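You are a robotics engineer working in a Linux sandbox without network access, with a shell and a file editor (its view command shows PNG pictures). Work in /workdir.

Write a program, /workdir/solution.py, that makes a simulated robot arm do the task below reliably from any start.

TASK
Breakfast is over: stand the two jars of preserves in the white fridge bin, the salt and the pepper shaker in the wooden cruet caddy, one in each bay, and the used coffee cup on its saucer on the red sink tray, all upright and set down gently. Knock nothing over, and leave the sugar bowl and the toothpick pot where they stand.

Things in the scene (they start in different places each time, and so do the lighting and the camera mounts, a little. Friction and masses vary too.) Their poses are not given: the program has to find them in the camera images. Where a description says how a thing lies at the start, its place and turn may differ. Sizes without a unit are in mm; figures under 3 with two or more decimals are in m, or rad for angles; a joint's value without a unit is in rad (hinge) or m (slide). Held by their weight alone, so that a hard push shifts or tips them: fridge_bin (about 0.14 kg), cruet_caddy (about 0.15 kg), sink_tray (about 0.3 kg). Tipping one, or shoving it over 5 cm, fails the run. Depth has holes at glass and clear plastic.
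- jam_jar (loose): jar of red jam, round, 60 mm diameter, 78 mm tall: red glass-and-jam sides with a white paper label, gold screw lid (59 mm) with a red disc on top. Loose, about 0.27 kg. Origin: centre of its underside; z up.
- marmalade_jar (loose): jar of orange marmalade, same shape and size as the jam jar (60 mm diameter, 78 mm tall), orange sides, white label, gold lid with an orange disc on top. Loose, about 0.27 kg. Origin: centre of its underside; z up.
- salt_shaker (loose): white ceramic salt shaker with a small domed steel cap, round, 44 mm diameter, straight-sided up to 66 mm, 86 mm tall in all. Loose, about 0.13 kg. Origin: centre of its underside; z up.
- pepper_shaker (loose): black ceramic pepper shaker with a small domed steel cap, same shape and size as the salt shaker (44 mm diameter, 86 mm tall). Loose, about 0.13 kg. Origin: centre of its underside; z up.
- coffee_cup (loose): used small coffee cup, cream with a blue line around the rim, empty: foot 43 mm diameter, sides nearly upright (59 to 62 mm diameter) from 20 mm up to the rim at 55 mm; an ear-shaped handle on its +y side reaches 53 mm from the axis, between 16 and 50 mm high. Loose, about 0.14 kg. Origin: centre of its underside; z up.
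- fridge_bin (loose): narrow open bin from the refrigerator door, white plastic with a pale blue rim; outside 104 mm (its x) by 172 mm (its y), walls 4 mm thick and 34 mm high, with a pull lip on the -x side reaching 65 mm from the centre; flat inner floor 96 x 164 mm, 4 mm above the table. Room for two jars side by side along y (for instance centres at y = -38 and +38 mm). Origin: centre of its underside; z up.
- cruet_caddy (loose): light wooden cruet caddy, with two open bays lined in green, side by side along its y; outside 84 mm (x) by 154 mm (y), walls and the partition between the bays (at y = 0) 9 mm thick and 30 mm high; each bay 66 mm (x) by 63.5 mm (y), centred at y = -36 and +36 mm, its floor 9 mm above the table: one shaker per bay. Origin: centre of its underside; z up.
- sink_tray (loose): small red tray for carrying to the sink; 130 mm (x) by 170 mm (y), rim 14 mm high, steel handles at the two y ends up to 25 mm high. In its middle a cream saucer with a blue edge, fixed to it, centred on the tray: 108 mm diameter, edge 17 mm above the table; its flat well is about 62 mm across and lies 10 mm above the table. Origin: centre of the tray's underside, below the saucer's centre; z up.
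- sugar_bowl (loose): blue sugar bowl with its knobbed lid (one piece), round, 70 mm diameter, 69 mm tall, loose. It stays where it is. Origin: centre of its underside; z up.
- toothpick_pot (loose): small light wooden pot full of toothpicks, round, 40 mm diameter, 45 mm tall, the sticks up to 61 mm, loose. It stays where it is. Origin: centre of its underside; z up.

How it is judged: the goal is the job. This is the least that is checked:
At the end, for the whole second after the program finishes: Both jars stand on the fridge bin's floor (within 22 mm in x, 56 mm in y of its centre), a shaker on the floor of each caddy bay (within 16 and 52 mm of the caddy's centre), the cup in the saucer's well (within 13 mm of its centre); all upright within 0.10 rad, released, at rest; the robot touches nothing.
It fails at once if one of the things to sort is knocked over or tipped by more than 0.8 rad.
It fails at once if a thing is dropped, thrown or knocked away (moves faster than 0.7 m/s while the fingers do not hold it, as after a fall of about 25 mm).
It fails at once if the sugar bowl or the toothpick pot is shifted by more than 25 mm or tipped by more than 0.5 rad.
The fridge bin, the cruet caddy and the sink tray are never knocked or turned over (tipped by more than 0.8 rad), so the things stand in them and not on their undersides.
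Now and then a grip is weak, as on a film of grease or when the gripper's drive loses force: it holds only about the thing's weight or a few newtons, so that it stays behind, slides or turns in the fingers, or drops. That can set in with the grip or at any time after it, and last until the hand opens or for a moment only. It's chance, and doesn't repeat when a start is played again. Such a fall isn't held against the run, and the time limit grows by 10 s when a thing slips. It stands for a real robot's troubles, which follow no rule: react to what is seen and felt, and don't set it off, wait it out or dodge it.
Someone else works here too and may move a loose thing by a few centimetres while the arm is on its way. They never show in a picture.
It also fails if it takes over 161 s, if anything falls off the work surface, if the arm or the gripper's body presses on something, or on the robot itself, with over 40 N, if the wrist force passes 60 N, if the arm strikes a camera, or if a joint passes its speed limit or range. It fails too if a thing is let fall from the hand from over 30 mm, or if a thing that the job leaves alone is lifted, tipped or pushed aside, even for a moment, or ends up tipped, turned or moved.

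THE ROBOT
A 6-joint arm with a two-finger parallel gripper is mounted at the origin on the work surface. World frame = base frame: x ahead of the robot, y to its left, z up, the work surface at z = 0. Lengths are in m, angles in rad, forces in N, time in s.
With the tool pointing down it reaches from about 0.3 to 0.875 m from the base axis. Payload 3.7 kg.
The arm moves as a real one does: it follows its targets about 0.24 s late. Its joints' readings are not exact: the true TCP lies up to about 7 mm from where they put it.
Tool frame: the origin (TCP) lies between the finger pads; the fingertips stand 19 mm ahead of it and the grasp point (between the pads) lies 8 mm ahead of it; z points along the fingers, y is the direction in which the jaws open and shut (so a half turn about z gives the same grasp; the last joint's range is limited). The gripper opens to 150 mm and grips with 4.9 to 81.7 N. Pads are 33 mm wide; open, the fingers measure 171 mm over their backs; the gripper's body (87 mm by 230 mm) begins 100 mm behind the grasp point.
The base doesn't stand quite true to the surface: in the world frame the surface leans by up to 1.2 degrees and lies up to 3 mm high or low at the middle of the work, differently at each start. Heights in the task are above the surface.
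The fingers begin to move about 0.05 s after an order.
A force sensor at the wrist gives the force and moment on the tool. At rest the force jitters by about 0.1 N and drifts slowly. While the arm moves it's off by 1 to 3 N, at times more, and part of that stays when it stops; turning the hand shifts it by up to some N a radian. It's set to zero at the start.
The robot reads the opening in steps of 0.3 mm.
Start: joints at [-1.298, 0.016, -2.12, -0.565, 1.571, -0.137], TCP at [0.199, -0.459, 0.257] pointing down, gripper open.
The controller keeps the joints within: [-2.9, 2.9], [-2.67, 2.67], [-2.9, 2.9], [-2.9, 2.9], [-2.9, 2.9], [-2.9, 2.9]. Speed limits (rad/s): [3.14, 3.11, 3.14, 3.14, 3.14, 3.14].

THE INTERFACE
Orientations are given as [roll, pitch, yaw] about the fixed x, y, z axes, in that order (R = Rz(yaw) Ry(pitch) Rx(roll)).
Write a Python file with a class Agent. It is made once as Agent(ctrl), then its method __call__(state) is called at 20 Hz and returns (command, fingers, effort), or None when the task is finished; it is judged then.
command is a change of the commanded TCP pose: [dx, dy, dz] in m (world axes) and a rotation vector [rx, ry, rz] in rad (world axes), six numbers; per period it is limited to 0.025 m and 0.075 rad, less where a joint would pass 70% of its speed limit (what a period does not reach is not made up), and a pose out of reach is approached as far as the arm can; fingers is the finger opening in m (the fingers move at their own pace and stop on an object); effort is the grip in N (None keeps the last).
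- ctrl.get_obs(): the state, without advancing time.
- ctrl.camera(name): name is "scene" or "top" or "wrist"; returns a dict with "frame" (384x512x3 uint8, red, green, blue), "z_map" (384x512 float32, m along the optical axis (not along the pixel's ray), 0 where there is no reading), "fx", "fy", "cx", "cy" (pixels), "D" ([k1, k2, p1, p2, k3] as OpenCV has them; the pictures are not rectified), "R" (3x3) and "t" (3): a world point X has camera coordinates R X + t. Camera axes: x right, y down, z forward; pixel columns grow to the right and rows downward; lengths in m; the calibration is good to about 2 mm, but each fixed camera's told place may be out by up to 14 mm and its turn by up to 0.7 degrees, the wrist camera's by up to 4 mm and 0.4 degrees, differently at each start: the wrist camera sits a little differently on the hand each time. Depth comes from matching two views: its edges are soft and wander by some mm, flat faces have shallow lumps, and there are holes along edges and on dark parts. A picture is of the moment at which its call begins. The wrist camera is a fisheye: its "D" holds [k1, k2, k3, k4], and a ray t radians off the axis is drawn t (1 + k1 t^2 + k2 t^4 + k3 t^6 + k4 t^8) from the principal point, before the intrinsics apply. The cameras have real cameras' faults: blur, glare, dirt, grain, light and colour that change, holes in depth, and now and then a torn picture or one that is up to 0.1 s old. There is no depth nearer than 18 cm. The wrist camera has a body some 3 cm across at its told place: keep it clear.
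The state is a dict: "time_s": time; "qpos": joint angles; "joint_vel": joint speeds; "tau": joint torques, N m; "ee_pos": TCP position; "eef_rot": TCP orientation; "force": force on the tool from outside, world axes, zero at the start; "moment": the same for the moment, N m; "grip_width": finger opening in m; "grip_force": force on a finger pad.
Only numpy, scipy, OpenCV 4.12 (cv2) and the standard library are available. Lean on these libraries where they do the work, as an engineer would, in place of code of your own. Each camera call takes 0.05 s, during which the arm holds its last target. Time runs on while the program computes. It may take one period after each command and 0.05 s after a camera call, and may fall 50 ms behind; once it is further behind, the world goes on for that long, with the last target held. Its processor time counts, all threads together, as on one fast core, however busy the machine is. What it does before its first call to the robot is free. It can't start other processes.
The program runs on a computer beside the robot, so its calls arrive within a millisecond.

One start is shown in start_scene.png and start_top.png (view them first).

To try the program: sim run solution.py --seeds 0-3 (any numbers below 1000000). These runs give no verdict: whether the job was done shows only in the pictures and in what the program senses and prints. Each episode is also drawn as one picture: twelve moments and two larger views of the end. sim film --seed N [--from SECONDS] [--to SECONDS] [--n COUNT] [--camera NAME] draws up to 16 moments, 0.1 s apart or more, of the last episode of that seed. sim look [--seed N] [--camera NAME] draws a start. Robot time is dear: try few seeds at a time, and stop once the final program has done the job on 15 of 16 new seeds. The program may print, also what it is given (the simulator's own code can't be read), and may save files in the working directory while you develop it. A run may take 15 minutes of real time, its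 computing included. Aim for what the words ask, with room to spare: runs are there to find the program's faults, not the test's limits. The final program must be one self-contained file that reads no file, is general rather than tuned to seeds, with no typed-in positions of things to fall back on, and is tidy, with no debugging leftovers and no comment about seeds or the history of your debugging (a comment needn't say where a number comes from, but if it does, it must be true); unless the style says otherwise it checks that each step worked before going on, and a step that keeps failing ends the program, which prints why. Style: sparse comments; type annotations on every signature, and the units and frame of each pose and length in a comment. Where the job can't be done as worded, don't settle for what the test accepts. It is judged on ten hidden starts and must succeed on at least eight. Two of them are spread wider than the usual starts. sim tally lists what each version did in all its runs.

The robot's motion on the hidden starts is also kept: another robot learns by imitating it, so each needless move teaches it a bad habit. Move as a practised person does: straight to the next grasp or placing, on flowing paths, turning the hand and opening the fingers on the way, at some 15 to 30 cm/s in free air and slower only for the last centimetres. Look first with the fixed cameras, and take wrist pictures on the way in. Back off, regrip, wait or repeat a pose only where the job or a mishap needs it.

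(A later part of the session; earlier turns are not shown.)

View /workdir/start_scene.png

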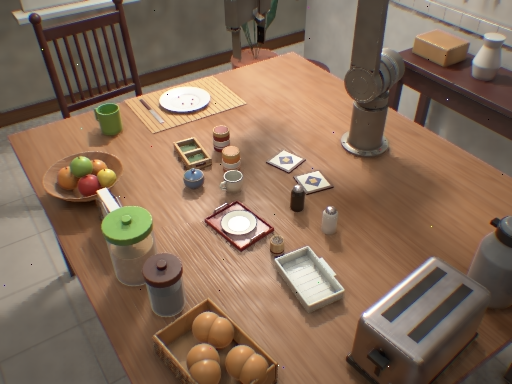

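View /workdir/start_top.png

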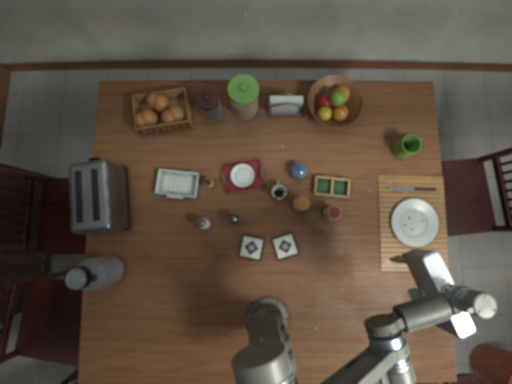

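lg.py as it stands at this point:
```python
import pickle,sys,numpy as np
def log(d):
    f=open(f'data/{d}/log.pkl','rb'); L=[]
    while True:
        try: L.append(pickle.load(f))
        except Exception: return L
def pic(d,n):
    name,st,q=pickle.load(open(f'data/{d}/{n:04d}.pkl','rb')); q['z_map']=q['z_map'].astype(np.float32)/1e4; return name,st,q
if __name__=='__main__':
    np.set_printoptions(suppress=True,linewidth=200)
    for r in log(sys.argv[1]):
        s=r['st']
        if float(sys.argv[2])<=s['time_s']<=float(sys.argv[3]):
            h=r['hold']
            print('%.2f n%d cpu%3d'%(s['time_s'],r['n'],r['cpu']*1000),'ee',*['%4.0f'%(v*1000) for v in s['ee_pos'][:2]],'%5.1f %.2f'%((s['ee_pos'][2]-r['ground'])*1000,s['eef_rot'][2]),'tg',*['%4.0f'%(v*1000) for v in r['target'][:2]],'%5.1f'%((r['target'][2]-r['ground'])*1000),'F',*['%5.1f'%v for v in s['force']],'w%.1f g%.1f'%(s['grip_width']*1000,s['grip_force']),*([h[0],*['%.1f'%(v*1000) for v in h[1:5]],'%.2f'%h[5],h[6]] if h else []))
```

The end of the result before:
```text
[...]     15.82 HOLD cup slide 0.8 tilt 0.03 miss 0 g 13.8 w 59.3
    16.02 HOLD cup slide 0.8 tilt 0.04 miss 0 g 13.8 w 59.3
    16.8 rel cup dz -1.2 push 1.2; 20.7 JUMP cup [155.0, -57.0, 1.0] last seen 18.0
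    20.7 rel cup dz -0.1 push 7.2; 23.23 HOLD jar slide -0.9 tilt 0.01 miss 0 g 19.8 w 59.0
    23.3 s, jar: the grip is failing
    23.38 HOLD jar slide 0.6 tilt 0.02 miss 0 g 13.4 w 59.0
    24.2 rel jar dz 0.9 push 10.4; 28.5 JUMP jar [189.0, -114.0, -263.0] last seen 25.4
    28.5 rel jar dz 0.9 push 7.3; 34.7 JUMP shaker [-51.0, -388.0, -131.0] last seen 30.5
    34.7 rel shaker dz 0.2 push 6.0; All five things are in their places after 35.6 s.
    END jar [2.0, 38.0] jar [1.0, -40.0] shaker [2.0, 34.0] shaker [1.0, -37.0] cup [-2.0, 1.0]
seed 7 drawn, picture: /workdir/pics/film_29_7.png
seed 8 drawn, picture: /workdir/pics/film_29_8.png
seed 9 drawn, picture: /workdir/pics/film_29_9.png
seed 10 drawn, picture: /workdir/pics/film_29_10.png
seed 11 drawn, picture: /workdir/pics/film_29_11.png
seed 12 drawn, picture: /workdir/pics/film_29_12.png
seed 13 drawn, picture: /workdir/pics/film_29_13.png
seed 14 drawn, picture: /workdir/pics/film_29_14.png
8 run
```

```bash
cd /workdir; python3 lg.py r298727 15.3 18.6; echo; python3 lg.py r298727 22.8 26; echo; python3 lg.py r937698 2.8 4.7
```

View /workdir/pics/film_29_14.png

```text
15.32 n68 cpu  0 ee  376  271  44.8 -0.13 tg  376  272  42.1 F   0.9   0.4  -0.3 w83.1 g0.0
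15.38 n68 cpu  0 ee  376  271  44.4 -0.13 tg  376  272  42.1 F   0.3  -0.1  -0.0 w74.8 g0.0
15.43 n68 cpu  0 ee  376  271  44.1 -0.13 tg  376  272  42.1 F   0.1   0.1   0.0 w66.2 g0.0
15.47 n68 cpu  0 ee  377  271  44.0 -0.13 tg  376  272  42.1 F  -1.1  -1.0   4.9 w61.4 g29.9
15.53 n68 cpu  0 ee  377  271  44.0 -0.13 tg  376  272  44.8 F  -0.8  -1.5   5.6 w61.4 g29.9 cup -0.7 -0.0 44.0 0.0 0.00 0
15.57 n69 cpu131 ee  377  271  44.0 -0.13 tg  376  272  58.8 F  -1.4  -1.5   7.1 w61.4 g29.9 cup -0.8 0.1 44.0 0.2 -0.01 0
15.68 n69 cpu  4 ee  377  271  43.8 -0.13 tg  376  272  63.0 F   0.8   0.0   0.1 w61.4 g15.7 cup -0.8 0.1 44.0 0.2 -0.01 0
15.72 n69 cpu  0 ee  376  271  43.8 -0.13 tg  376  272  64.5 F  -0.4  -0.1  -1.7 w61.4 g13.8 cup -0.8 0.1 44.0 0.2 -0.01 0
15.78 n70 cpu127 ee  374  270  45.2 -0.13 tg  374  272  56.7 F  -0.5   0.0  -3.6 w59.3 g13.8 cup 2.9 0.1 44.0 0.8 0.03 0
15.88 n70 cpu  0 ee  375  271  53.6 -0.13 tg  374  272  53.4 F   0.1   0.3  -2.1 w59.3 g13.8 cup 2.9 0.1 44.0 0.8 0.03 0
15.93 n70 cpu  0 ee  376  271  57.7 -0.13 tg  374  272  50.9 F   0.0   0.1  -1.1 w59.3 g13.8 cup 2.9 0.1 44.0 0.8 0.03 0
15.97 n71 cpu137 ee  377  272  59.9 -0.13 tg  373  272  46.9 F   0.3   0.7   0.1 w59.3 g13.8 cup 2.9 0.1 44.0 0.8 0.04 0
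16.07 n71 cpu  1 ee  376  272  58.1 -0.13 tg  373  272  46.3 F  -0.3   0.4  -1.3 w59.3 g13.8 cup 2.9 0.1 44.0 0.8 0.04 0
16.12 n71 cpu  0 ee  375  272  56.0 -0.13 tg  373  272  45.8 F  -0.7  -0.7  -1.4 w59.3 g13.8 cup 2.9 0.1 44.0 0.8 0.04 0
16.18 n71 cpu  1 ee  375  272  53.6 -0.13 tg  373  272  45.4 F   0.1  -0.2  -1.7 w59.3 g13.8 cup 2.9 0.1 44.0 0.8 0.04 0
16.23 n71 cpu  0 ee  374  271  51.4 -0.13 tg  373  272  44.9 F   0.1   0.3  -1.7 w59.3 g13.8 cup 2.9 0.1 44.0 0.8 0.04 0
16.27 n71 cpu  0 ee  373  271  49.5 -0.13 tg  373  272  44.5 F  -0.3   0.3  -2.2 w59.3 g13.8 cup 2.9 0.1 44.0 0.8 0.04 0
16.32 n71 cpu  0 ee  373  271  48.1 -0.13 tg  373  272  44.0 F   0.1   0.4  -2.1 w59.3 g13.8 cup 2.9 0.1 44.0 0.8 0.04 0
16.38 n71 cpu  1 ee  373  271  47.2 -0.13 tg  373  272  43.6 F   0.3   0.2  -1.9 w59.3 g13.8 cup 2.9 0.1 44.0 0.8 0.04 0
16.43 n71 cpu  0 ee  373  271  46.6 -0.13 tg  373  272  43.1 F   0.4  -0.2  -1.8 w59.3 g13.8 cup 2.9 0.1 44.0 0.8 0.04 0
16.48 n71 cpu  0 ee  373  271  46.1 -0.13 tg  373  272  42.7 F   0.0  -0.0  -1.8 w59.3 g13.8 cup 2.9 0.1 44.0 0.8 0.04 0
16.52 n71 cpu  0 ee  373  271  45.7 -0.13 tg  373  272  42.2 F   0.5  -0.3  -0.3 w59.3 g13.8 cup 2.9 0.1 44.0 0.8 0.04 0
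16.57 n71 cpu  0 ee  374  272  45.4 -0.13 tg  373  272  41.8 F   0.4   0.1  -0.3 w59.3 g13.8 cup 2.9 0.1 44.0 0.8 0.04 0
16.62 n71 cpu  0 ee  374  272  45.0 -0.13 tg  373  272  41.3 F   0.6   0.4   0.1 w59.3 g13.8 cup 2.9 0.1 44.0 0.8 0.04 0
16.68 n71 cpu  1 ee  374  272  44.6 -0.13 tg  373  272  40.9 F   0.9   0.1  -0.2 w59.3 g13.8 cup 2.9 0.1 44.0 0.8 0.04 0
16.73 n71 cpu  0 ee  374  272  44.1 -0.13 tg  373  272  40.4 F   0.7   0.4   0.5 w59.3 g13.8 cup 2.9 0.1 44.0 0.8 0.04 0
16.77 n71 cpu  0 ee  374  272  43.6 -0.13 tg  373  272  40.4 F   0.5   0.5   0.9 w59.3 g13.8
16.82 n71 cpu  0 ee  373  272  43.1 -0.13 tg  373  272  40.4 F  -0.1   0.5   0.9 w59.3 g13.8
16.88 n71 cpu  0 ee  373  272  42.5 -0.13 tg  373  272  40.4 F   0.1  -0.4   0.6 w63.2 g0.0
16.93 n71 cpu  6 ee  373  272  42.0 -0.13 tg  373  272  43.2 F   0.3  -0.2   0.5 w70.3 g0.0
16.98 n72 cpu103 ee  373  272  41.7 -0.13 tg  373  272  59.6 F   0.1   0.2   0.1 w78.1 g0.0
17.07 n72 cpu  1 ee  373  272  41.6 -0.13 tg  373  272  69.4 F   0.4   0.1   0.2 w82.8 g0.0
17.12 n72 cpu  0 ee  373  271  42.0 -0.13 tg  373  272  77.4 F   0.2  -0.1   0.1 w83.1 g0.0
17.18 n73 cpu 92 ee  371  271  43.9 -0.13 tg  373  272  88.3 F  -0.1   0.1  -1.3 w83.4 g0.0
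17.27 n73 cpu  0 ee  372  271  55.7 -0.13 tg  374  272  91.1 F  -0.5   0.7   0.2 w83.4 g0.0
17.32 n73 cpu  1 ee  373  271  62.8 -0.13 tg  375  272  91.9 F  -0.5   0.9  -0.8 w83.4 g0.0
17.38 n74 cpu 83 ee  373  271  69.4 -0.13 tg  377  271  82.6 F  -0.0   0.9  -0.2 w87.3 g0.0
17.48 n74 cpu  0 ee  374  272  81.0 -0.12 tg  377  271  75.2 F   0.6   0.1   0.1 w93.3 g0.0
17.52 n74 cpu  0 ee  375  272  85.0 -0.11 tg  377  271  67.2 F  -0.4   0.4   0.9 w93.6 g0.0
17.57 n75 cpu 99 ee  376  273  86.7 -0.09 tg  377  272  54.2 F  -0.1  -0.4   1.7 w93.9 g0.0
17.68 n75 cpu  0 ee  377  272  82.6 -0.06 tg  377  272  50.5 F   0.9   0.1   0.8 w93.9 g0.0
17.73 n75 cpu  0 ee  377  272  78.3 -0.05 tg  377  272  47.7 F   0.5   0.8   0.9 w93.9 g0.0
17.77 n76 cpu101 ee  377  272  73.1 -0.04 tg  377  272  43.5 F   0.2   1.7   0.1 w93.9 g0.0
17.88 n76 cpu  0 ee  377  272  61.5 -0.02 tg  377  272  42.7 F  -1.1  -0.1  -0.0 w93.9 g0.0
17.93 n76 cpu  0 ee  377  271  56.8 -0.02 tg  377  272  42.2 F  -0.2   0.3   0.4 w93.9 g0.0
17.98 n77 cpu105 ee  376  271  53.1 -0.01 tg  377  272  42.2 F   0.9   0.3  -0.1 w93.9 g0.0
18.07 n77 cpu  0 ee  377  271  47.8 -0.01 tg  377  272  42.2 F   1.0  -0.3  -0.3 w93.9 g0.0
18.12 n77 cpu  0 ee  377  271  46.2 -0.00 tg  377  272  42.2 F   1.2   0.1   0.2 w93.9 g0.0
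18.18 n77 cpu  0 ee  377  271  45.1 -0.00 tg  377  272  42.2 F   0.5   0.3  -0.3 w90.3 g0.0
18.23 n77 cpu  0 ee  377  271  44.6 -0.00 tg  377  272  42.2 F   0.6   0.0  -0.3 w83.1 g0.0
18.27 n77 cpu  0 ee  377  271  44.2 -0.00 tg  377  272  42.2 F  -0.1  -0.0  -0.2 w74.8 g0.0
18.32 n77 cpu  0 ee  377  271  44.0 -0.00 tg  377  272  42.2 F   0.1  -0.3  -0.4 w66.2 g0.0
18.38 n77 cpu  0 ee  378  271  43.9 -0.00 tg  377  272  42.2 F  -1.4  -0.5   4.1 w60.5 g30.0
18.43 n77 cpu  0 ee  378  271  43.9 -0.00 tg  377  272  44.9 F  -1.4  -0.6   4.4 w60.5 g29.9 cup -0.4 0.0 43.9 0.0 0.00 0
18.48 n78 cpu138 ee  378  271  43.8 -0.00 tg  377  272  58.8 F  -1.8  -0.7   5.8 w60.5 g29.9 cup -0.4 0.2 43.9 0.2 -0.01 0
18.57 n78 cpu  0 ee  378  271  43.8 -0.00 tg  377  272  65.8 F   0.3   0.9   0.8 w60.5 g30.0 cup -0.4 0.2 43.9 0.2 -0.01 0

22.82 n95 cpu  0 ee  488   77  65.5 -0.52 tg  487   78  62.0 F   0.5  -0.3  -0.0 w88.2 g0.0
22.88 n95 cpu  0 ee  488   77  64.8 -0.52 tg  487   78  62.0 F   0.4  -0.0  -0.3 w81.1 g0.0
22.93 n95 cpu  0 ee  488   77  64.4 -0.52 tg  487   78  62.0 F   0.1   0.0  -0.3 w72.7 g0.0
22.98 n95 cpu  0 ee  488   77  64.1 -0.52 tg  487   78  62.0 F   0.1   0.5  -0.0 w64.1 g0.0
23.02 n95 cpu  0 ee  488   77  63.9 -0.52 tg  487   78  62.0 F  -3.8   0.3   7.3 w59.0 g30.0
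23.07 n95 cpu  0 ee  488   77  63.9 -0.52 tg  487   78  64.8 F  -5.1   0.0   8.3 w59.0 g30.0 jar -0.8 0.0 63.9 0.0 0.00 0
23.12 n96 cpu145 ee  488   77  63.9 -0.52 tg  487   78  78.7 F  -5.2   0.0   9.0 w59.0 g30.0 jar -1.1 -0.4 63.9 -0.9 0.01 0
23.23 n96 cpu  0 ee  488   77  63.8 -0.52 tg  487   78  85.7 F   0.3  -0.1  -0.5 w59.0 g19.8 jar -1.1 -0.4 63.9 -0.9 0.01 0
23.27 n96 cpu  1 ee  487   77  63.9 -0.52 tg  488   78  90.0 F   0.6   0.6  -1.8 w59.0 g13.9 jar -1.1 -0.4 63.9 -0.9 0.01 0
23.32 n97 cpu137 ee  486   77  65.2 -0.52 tg  488   77  87.4 F   0.0  -0.4  -2.4 w59.0 g13.4 jar -0.2 0.3 63.9 0.6 0.02 0
23.43 n97 cpu  0 ee  486   77  74.3 -0.52 tg  488   77  83.4 F  -1.2  -0.7  -3.1 w58.4 g70.0 jar -0.2 0.3 63.9 0.6 0.02 0
23.48 n97 cpu  0 ee  487   77  79.5 -0.52 tg  488   77  78.5 F  -0.5   0.4  -2.2 w58.4 g70.0 jar -0.2 0.3 63.9 0.6 0.02 0
23.52 n98 cpu137 ee  488   77  83.2 -0.52 tg  488   78  71.1 F   0.2  -0.5  -1.3 w58.4 g70.0 jar -0.1 -0.1 63.9 0.6 0.02 0
23.62 n98 cpu  0 ee  488   77  84.4 -0.52 tg  488   78  69.0 F   0.2   0.1  -3.1 w58.4 g70.0 jar -0.1 -0.1 63.9 0.6 0.02 0
23.68 n98 cpu  0 ee  488   77  83.1 -0.52 tg  488   78  67.6 F   0.5   0.2  -2.6 w58.4 g70.0 jar -0.1 -0.1 63.9 0.6 0.02 0
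23.73 n99 cpu122 ee  489   77  81.0 -0.52 tg  488   77  65.6 F   0.6  -0.6  -2.5 w58.4 g70.0 jar -0.2 0.3 63.9 0.7 0.02 0
23.82 n99 cpu  0 ee  488   77  74.7 -0.52 tg  488   77  65.2 F   0.4   0.6  -2.9 w58.4 g70.0 jar -0.2 0.3 63.9 0.7 0.02 0
23.88 n99 cpu  0 ee  487   77  71.9 -0.52 tg  488   77  64.7 F   0.1  -0.2  -2.4 w58.4 g70.0 jar -0.2 0.3 63.9 0.7 0.02 0
23.93 n99 cpu  0 ee  487   77  70.0 -0.52 tg  488   77  64.3 F   0.1   0.2  -3.0 w58.4 g70.0 jar -0.2 0.3 63.9 0.7 0.02 0
23.98 n99 cpu  0 ee  487   77  68.6 -0.52 tg  488   77  63.8 F  -0.2  -0.3  -3.6 w58.4 g70.0 jar -0.2 0.3 63.9 0.7 0.02 0
24.02 n99 cpu  0 ee  487   77  67.6 -0.52 tg  488   77  63.4 F   0.0  -0.1  -3.3 w58.4 g70.0 jar -0.2 0.3 63.9 0.7 0.02 0
24.07 n99 cpu  0 ee  487   77  66.8 -0.52 tg  488   77  62.9 F   0.4   0.1  -2.9 w58.4 g70.0 jar -0.2 0.3 63.9 0.7 0.02 0
24.12 n99 cpu  0 ee  488   77  66.3 -0.52 tg  488   77  62.5 F   0.1   0.1  -3.6 w58.4 g70.0 jar -0.2 0.3 63.9 0.7 0.02 0
24.18 n99 cpu  0 ee  488   77  65.7 -0.52 tg  488   77  62.0 F  -0.1   0.2  -3.3 w58.4 g70.0 jar -0.2 0.3 63.9 0.7 0.02 0
24.23 n99 cpu  0 ee  488   77  65.5 -0.52 tg  488   77  62.0 F  -4.2  -0.6   7.4 w58.4 g70.0
24.27 n99 cpu  0 ee  488   77  65.5 -0.52 tg  488   77  62.0 F  -6.4  -0.1  12.6 w58.4 g70.0
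24.32 n99 cpu  1 ee  489   77  65.1 -0.52 tg  488   77  62.0 F   0.4   0.2   0.4 w62.3 g0.0
24.38 n99 cpu  5 ee  488   77  64.5 -0.52 tg  488   77  64.8 F  -0.1   0.2  -0.1 w69.1 g0.0
24.43 n100 cpu135 ee  488   77  64.0 -0.52 tg  488   77  81.3 F   0.0   0.1   0.4 w76.6 g0.0
24.52 n100 cpu  0 ee  488   77  63.6 -0.52 tg  488   77  91.0 F  -0.1   0.0  -0.1 w80.5 g0.0
24.57 n100 cpu  0 ee  487   77  63.8 -0.52 tg  488   77  99.1 F   0.4   0.7  -0.8 w80.8 g0.0
24.62 n101 cpu123 ee  486   77  65.5 -0.52 tg  488   77 109.9 F  -0.6  -0.2  -1.3 w81.1 g0.0
24.73 n101 cpu  1 ee  486   77  77.3 -0.52 tg  488   77 112.6 F   0.0  -0.4  -0.2 w81.1 g0.0
24.77 n101 cpu  1 ee  487   77  84.5 -0.52 tg  488   77 113.5 F  -0.2   1.1  -0.3 w81.1 g0.0
24.82 n102 cpu126 ee  488   77  91.1 -0.52 tg  489   77 104.5 F  -0.3  -0.2  -0.1 w84.9 g0.0
24.93 n102 cpu  0 ee  488   77 102.6 -0.54 tg  489   77  97.2 F   0.6   0.4   0.6 w91.2 g0.0
24.98 n102 cpu  0 ee  489   77 106.5 -0.55 tg  489   77  89.2 F   0.9   0.9   1.5 w91.8 g0.0
25.02 n103 cpu111 ee  490   77 108.2 -0.56 tg  489   77  75.3 F   1.1   0.7   1.5 w91.8 g0.0
25.12 n103 cpu  0 ee  490   76 104.3 -0.59 tg  489   77  71.1 F   0.6  -0.0   0.6 w92.1 g0.0
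25.18 n103 cpu  0 ee  490   76 100.0 -0.61 tg  489   77  68.2 F   1.0   0.3   0.9 w92.1 g0.0
25.23 n104 cpu121 ee  490   76  94.6 -0.62 tg  489   77  63.8 F   0.4   0.2  -0.5 w92.1 g0.0
25.32 n104 cpu  0 ee  489   76  82.5 -0.63 tg  489   77  62.9 F   1.4  -0.4  -0.9 w92.1 g0.0
25.38 n104 cpu  0 ee  489   76  77.5 -0.64 tg  489   77  62.3 F  -0.5  -1.5  -1.9 w92.1 g0.0
25.43 n105 cpu147 ee  488   76  73.6 -0.64 tg  489   77  62.3 F   0.1  -0.4  -1.4 w92.1 g0.0
25.52 n105 cpu  0 ee  489   76  68.1 -0.65 tg  489   77  62.3 F  -0.1   0.2  -1.2 w92.1 g0.0
25.57 n105 cpu  0 ee  489   76  66.4 -0.65 tg  489   77  62.3 F  -0.3  -0.5  -0.9 w92.1 g0.0
25.62 n105 cpu  0 ee  489   76  65.3 -0.65 tg  489   77  62.3 F  -0.0  -0.0  -0.7 w88.2 g0.0
25.68 n105 cpu  0 ee  489   76  64.7 -0.65 tg  489   77  62.3 F  -0.1   0.0  -0.2 w81.1 g0.0
25.73 n105 cpu  0 ee  489   76  64.4 -0.65 tg  489   77  62.3 F  -0.1   0.1   0.1 w72.7 g0.0
25.77 n105 cpu  0 ee  489   76  64.2 -0.65 tg  489   77  62.3 F   0.1   0.2  -0.2 w64.1 g0.0
25.82 n105 cpu  0 ee  489   76  64.1 -0.65 tg  489   77  62.3 F  -3.1   0.7   4.4 w59.0 g30.0
25.88 n105 cpu  0 ee  489   76  64.1 -0.65 tg  489   77  65.0 F  -3.8   0.5   7.1 w59.0 g30.0 jar -0.8 0.0 64.1 0.0 0.00 0
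25.93 n106 cpu155 ee  489   76  64.0 -0.65 tg  489   77  79.0 F  -4.2   0.4   7.5 w59.0 g30.0 jar -0.9 -0.1 64.1 -1.0 0.01 0

2.88 n15 cpu  0 ee  399 -309  60.1 -1.18 tg  398 -309  81.9 F  -0.8   0.5   3.0 w43.5 g30.0 shaker -0.8 0.0 60.0 0.4 0.00 0
2.92 n15 cpu  0 ee  398 -309  60.1 -1.18 tg  398 -309  88.9 F   0.9  -0.2  -1.4 w43.5 g30.0 shaker -0.8 0.0 60.0 0.4 0.00 0
2.98 n16 cpu126 ee  397 -308  61.2 -1.18 tg  398 -309 102.9 F  -0.6   0.2  -2.7 w43.5 g30.0 shaker -0.8 -0.0 60.0 0.4 0.01 0
3.08 n16 cpu  3 ee  397 -308  70.7 -1.18 tg  399 -306 110.1 F  -0.6  -1.3  -1.6 w43.5 g30.0 shaker -0.8 -0.0 60.0 0.4 0.01 0
3.12 n16 cpu  2 ee  397 -308  76.7 -1.18 tg  401 -301 117.6 F   0.1   0.1  -1.1 w43.5 g30.0 shaker -0.8 -0.0 60.0 0.4 0.01 0
3.17 n17 cpu121 ee  397 -308  82.8 -1.18 tg  406 -292 121.5 F   0.2   0.1  -2.3 w43.5 g30.0 shaker -0.8 -0.1 60.0 0.3 0.00 0
3.27 n17 cpu  0 ee  398 -307  96.8 -1.18 tg  408 -288 120.9 F   0.0   0.9  -1.4 w42.9 g70.0 shaker -0.8 -0.1 60.0 0.3 0.00 0
3.33 n17 cpu  0 ee  399 -306 103.6 -1.18 tg  410 -285 117.8 F  -0.6  -1.0   0.4 w42.9 g70.0 shaker -0.8 -0.1 60.0 0.3 0.00 0
3.38 n18 cpu116 ee  401 -303 109.2 -1.18 tg  410 -286 103.0 F  -0.5  -0.9   0.0 w42.9 g70.0 shaker -0.8 -0.2 60.0 3.2 0.01 0
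3.48 n18 cpu  0 ee  405 -296 115.7 -1.18 tg  409 -286  95.0 F  -1.1  -0.2  -2.2 w42.9 g70.0 shaker -0.8 -0.2 60.0 3.2 0.01 0
3.52 n18 cpu  0 ee  407 -293 116.7 -1.18 tg  409 -286  87.2 F  -0.2  -0.7   0.2 w42.9 g70.0 shaker -0.8 -0.2 60.0 3.2 0.01 0
3.58 n19 cpu124 ee  408 -291 115.5 -1.18 tg  409 -287  75.2 F   0.8   0.3  -0.7 w42.9 g70.0 shaker -0.8 -0.0 60.0 3.2 0.01 0
3.67 n19 cpu  1 ee  409 -289 105.9 -1.18 tg  409 -287  71.9 F  -0.4  -0.6  -1.3 w42.9 g70.0 shaker -0.8 -0.0 60.0 3.2 0.01 0
3.73 n19 cpu  0 ee  409 -288  99.7 -1.18 tg  409 -287  69.4 F  -1.4  -0.8  -2.4 w42.9 g70.0 shaker -0.8 -0.0 60.0 3.2 0.01 0
3.77 n20 cpu 95 ee  409 -288  93.6 -1.18 tg  409 -287  65.5 F   0.6  -0.6  -2.0 w42.9 g70.0 shaker -0.8 -0.1 60.0 3.3 0.01 0
3.88 n20 cpu  0 ee  409 -287  82.0 -1.18 tg  409 -287  64.8 F   0.1  -0.5  -1.1 w42.9 g70.0 shaker -0.8 -0.1 60.0 3.3 0.01 0
3.92 n20 cpu  0 ee  408 -287  77.5 -1.18 tg  409 -287  64.4 F  -0.4  -0.1  -1.6 w42.9 g70.0 shaker -0.8 -0.1 60.0 3.3 0.01 0
3.98 n20 cpu  0 ee  408 -287  74.0 -1.18 tg  409 -287  63.9 F  -0.3  -0.2  -1.9 w42.9 g70.0 shaker -0.8 -0.1 60.0 3.3 0.01 0
4.03 n20 cpu  0 ee  409 -287  71.3 -1.18 tg  409 -287  63.5 F  -0.1   0.2  -1.7 w42.9 g70.0 shaker -0.8 -0.1 60.0 3.3 0.01 0
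4.08 n20 cpu  0 ee  409 -287  69.3 -1.18 tg  409 -287  63.0 F   0.1   0.1  -2.0 w42.9 g70.0 shaker -0.8 -0.1 60.0 3.3 0.01 0
4.12 n20 cpu  0 ee  409 -287  67.8 -1.18 tg  409 -287  62.6 F  -0.0  -0.2  -1.7 w42.9 g70.0 shaker -0.8 -0.1 60.0 3.3 0.01 0
4.17 n20 cpu  0 ee  409 -287  66.8 -1.18 tg  409 -287  62.1 F  -0.1   0.1  -1.2 w42.9 g70.0 shaker -0.8 -0.1 60.0 3.3 0.01 0
4.22 n20 cpu  0 ee  409 -287  66.1 -1.18 tg  409 -287  61.7 F   0.2  -0.1  -1.5 w42.9 g70.0 shaker -0.8 -0.1 60.0 3.3 0.01 0
4.28 n20 cpu  0 ee  409 -287  65.4 -1.18 tg  409 -287  61.2 F  -0.2   0.1  -1.8 w42.9 g70.0 shaker -0.8 -0.1 60.0 3.3 0.01 0
4.33 n20 cpu  0 ee  409 -288  64.8 -1.18 tg  409 -287  60.8 F  -0.2   0.2  -1.2 w42.9 g70.0 shaker -0.8 -0.1 60.0 3.3 0.01 0
4.38 n20 cpu  0 ee  409 -288  64.2 -1.18 tg  409 -287  60.3 F  -0.2   0.1  -1.2 w42.9 g70.0 shaker -0.8 -0.1 60.0 3.3 0.01 0
4.42 n20 cpu  0 ee  409 -288  63.7 -1.18 tg  409 -287  59.9 F  -0.1   0.1  -1.5 w42.9 g70.0 shaker -0.8 -0.1 60.0 3.3 0.01 0
4.47 n20 cpu  1 ee  409 -288  63.2 -1.18 tg  409 -287  59.9 F  -1.0   0.9   4.7 w42.9 g70.0
4.53 n20 cpu  0 ee  410 -288  63.2 -1.18 tg  409 -287  59.9 F  -2.0   1.5   8.7 w42.9 g70.0
4.58 n20 cpu  0 ee  410 -288  62.7 -1.18 tg  409 -287  59.9 F   0.5   0.5   0.5 w46.8 g0.0
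4.62 n20 cpu  5 ee  409 -288  61.9 -1.18 tg  409 -287  62.6 F  -0.1   0.0  -0.1 w53.9 g0.0
4.67 n21 cpu 85 ee  409 -287  61.3 -1.18 tg  409 -287  79.1 F  -0.1  -0.1  -0.1 w61.1 g0.0
```

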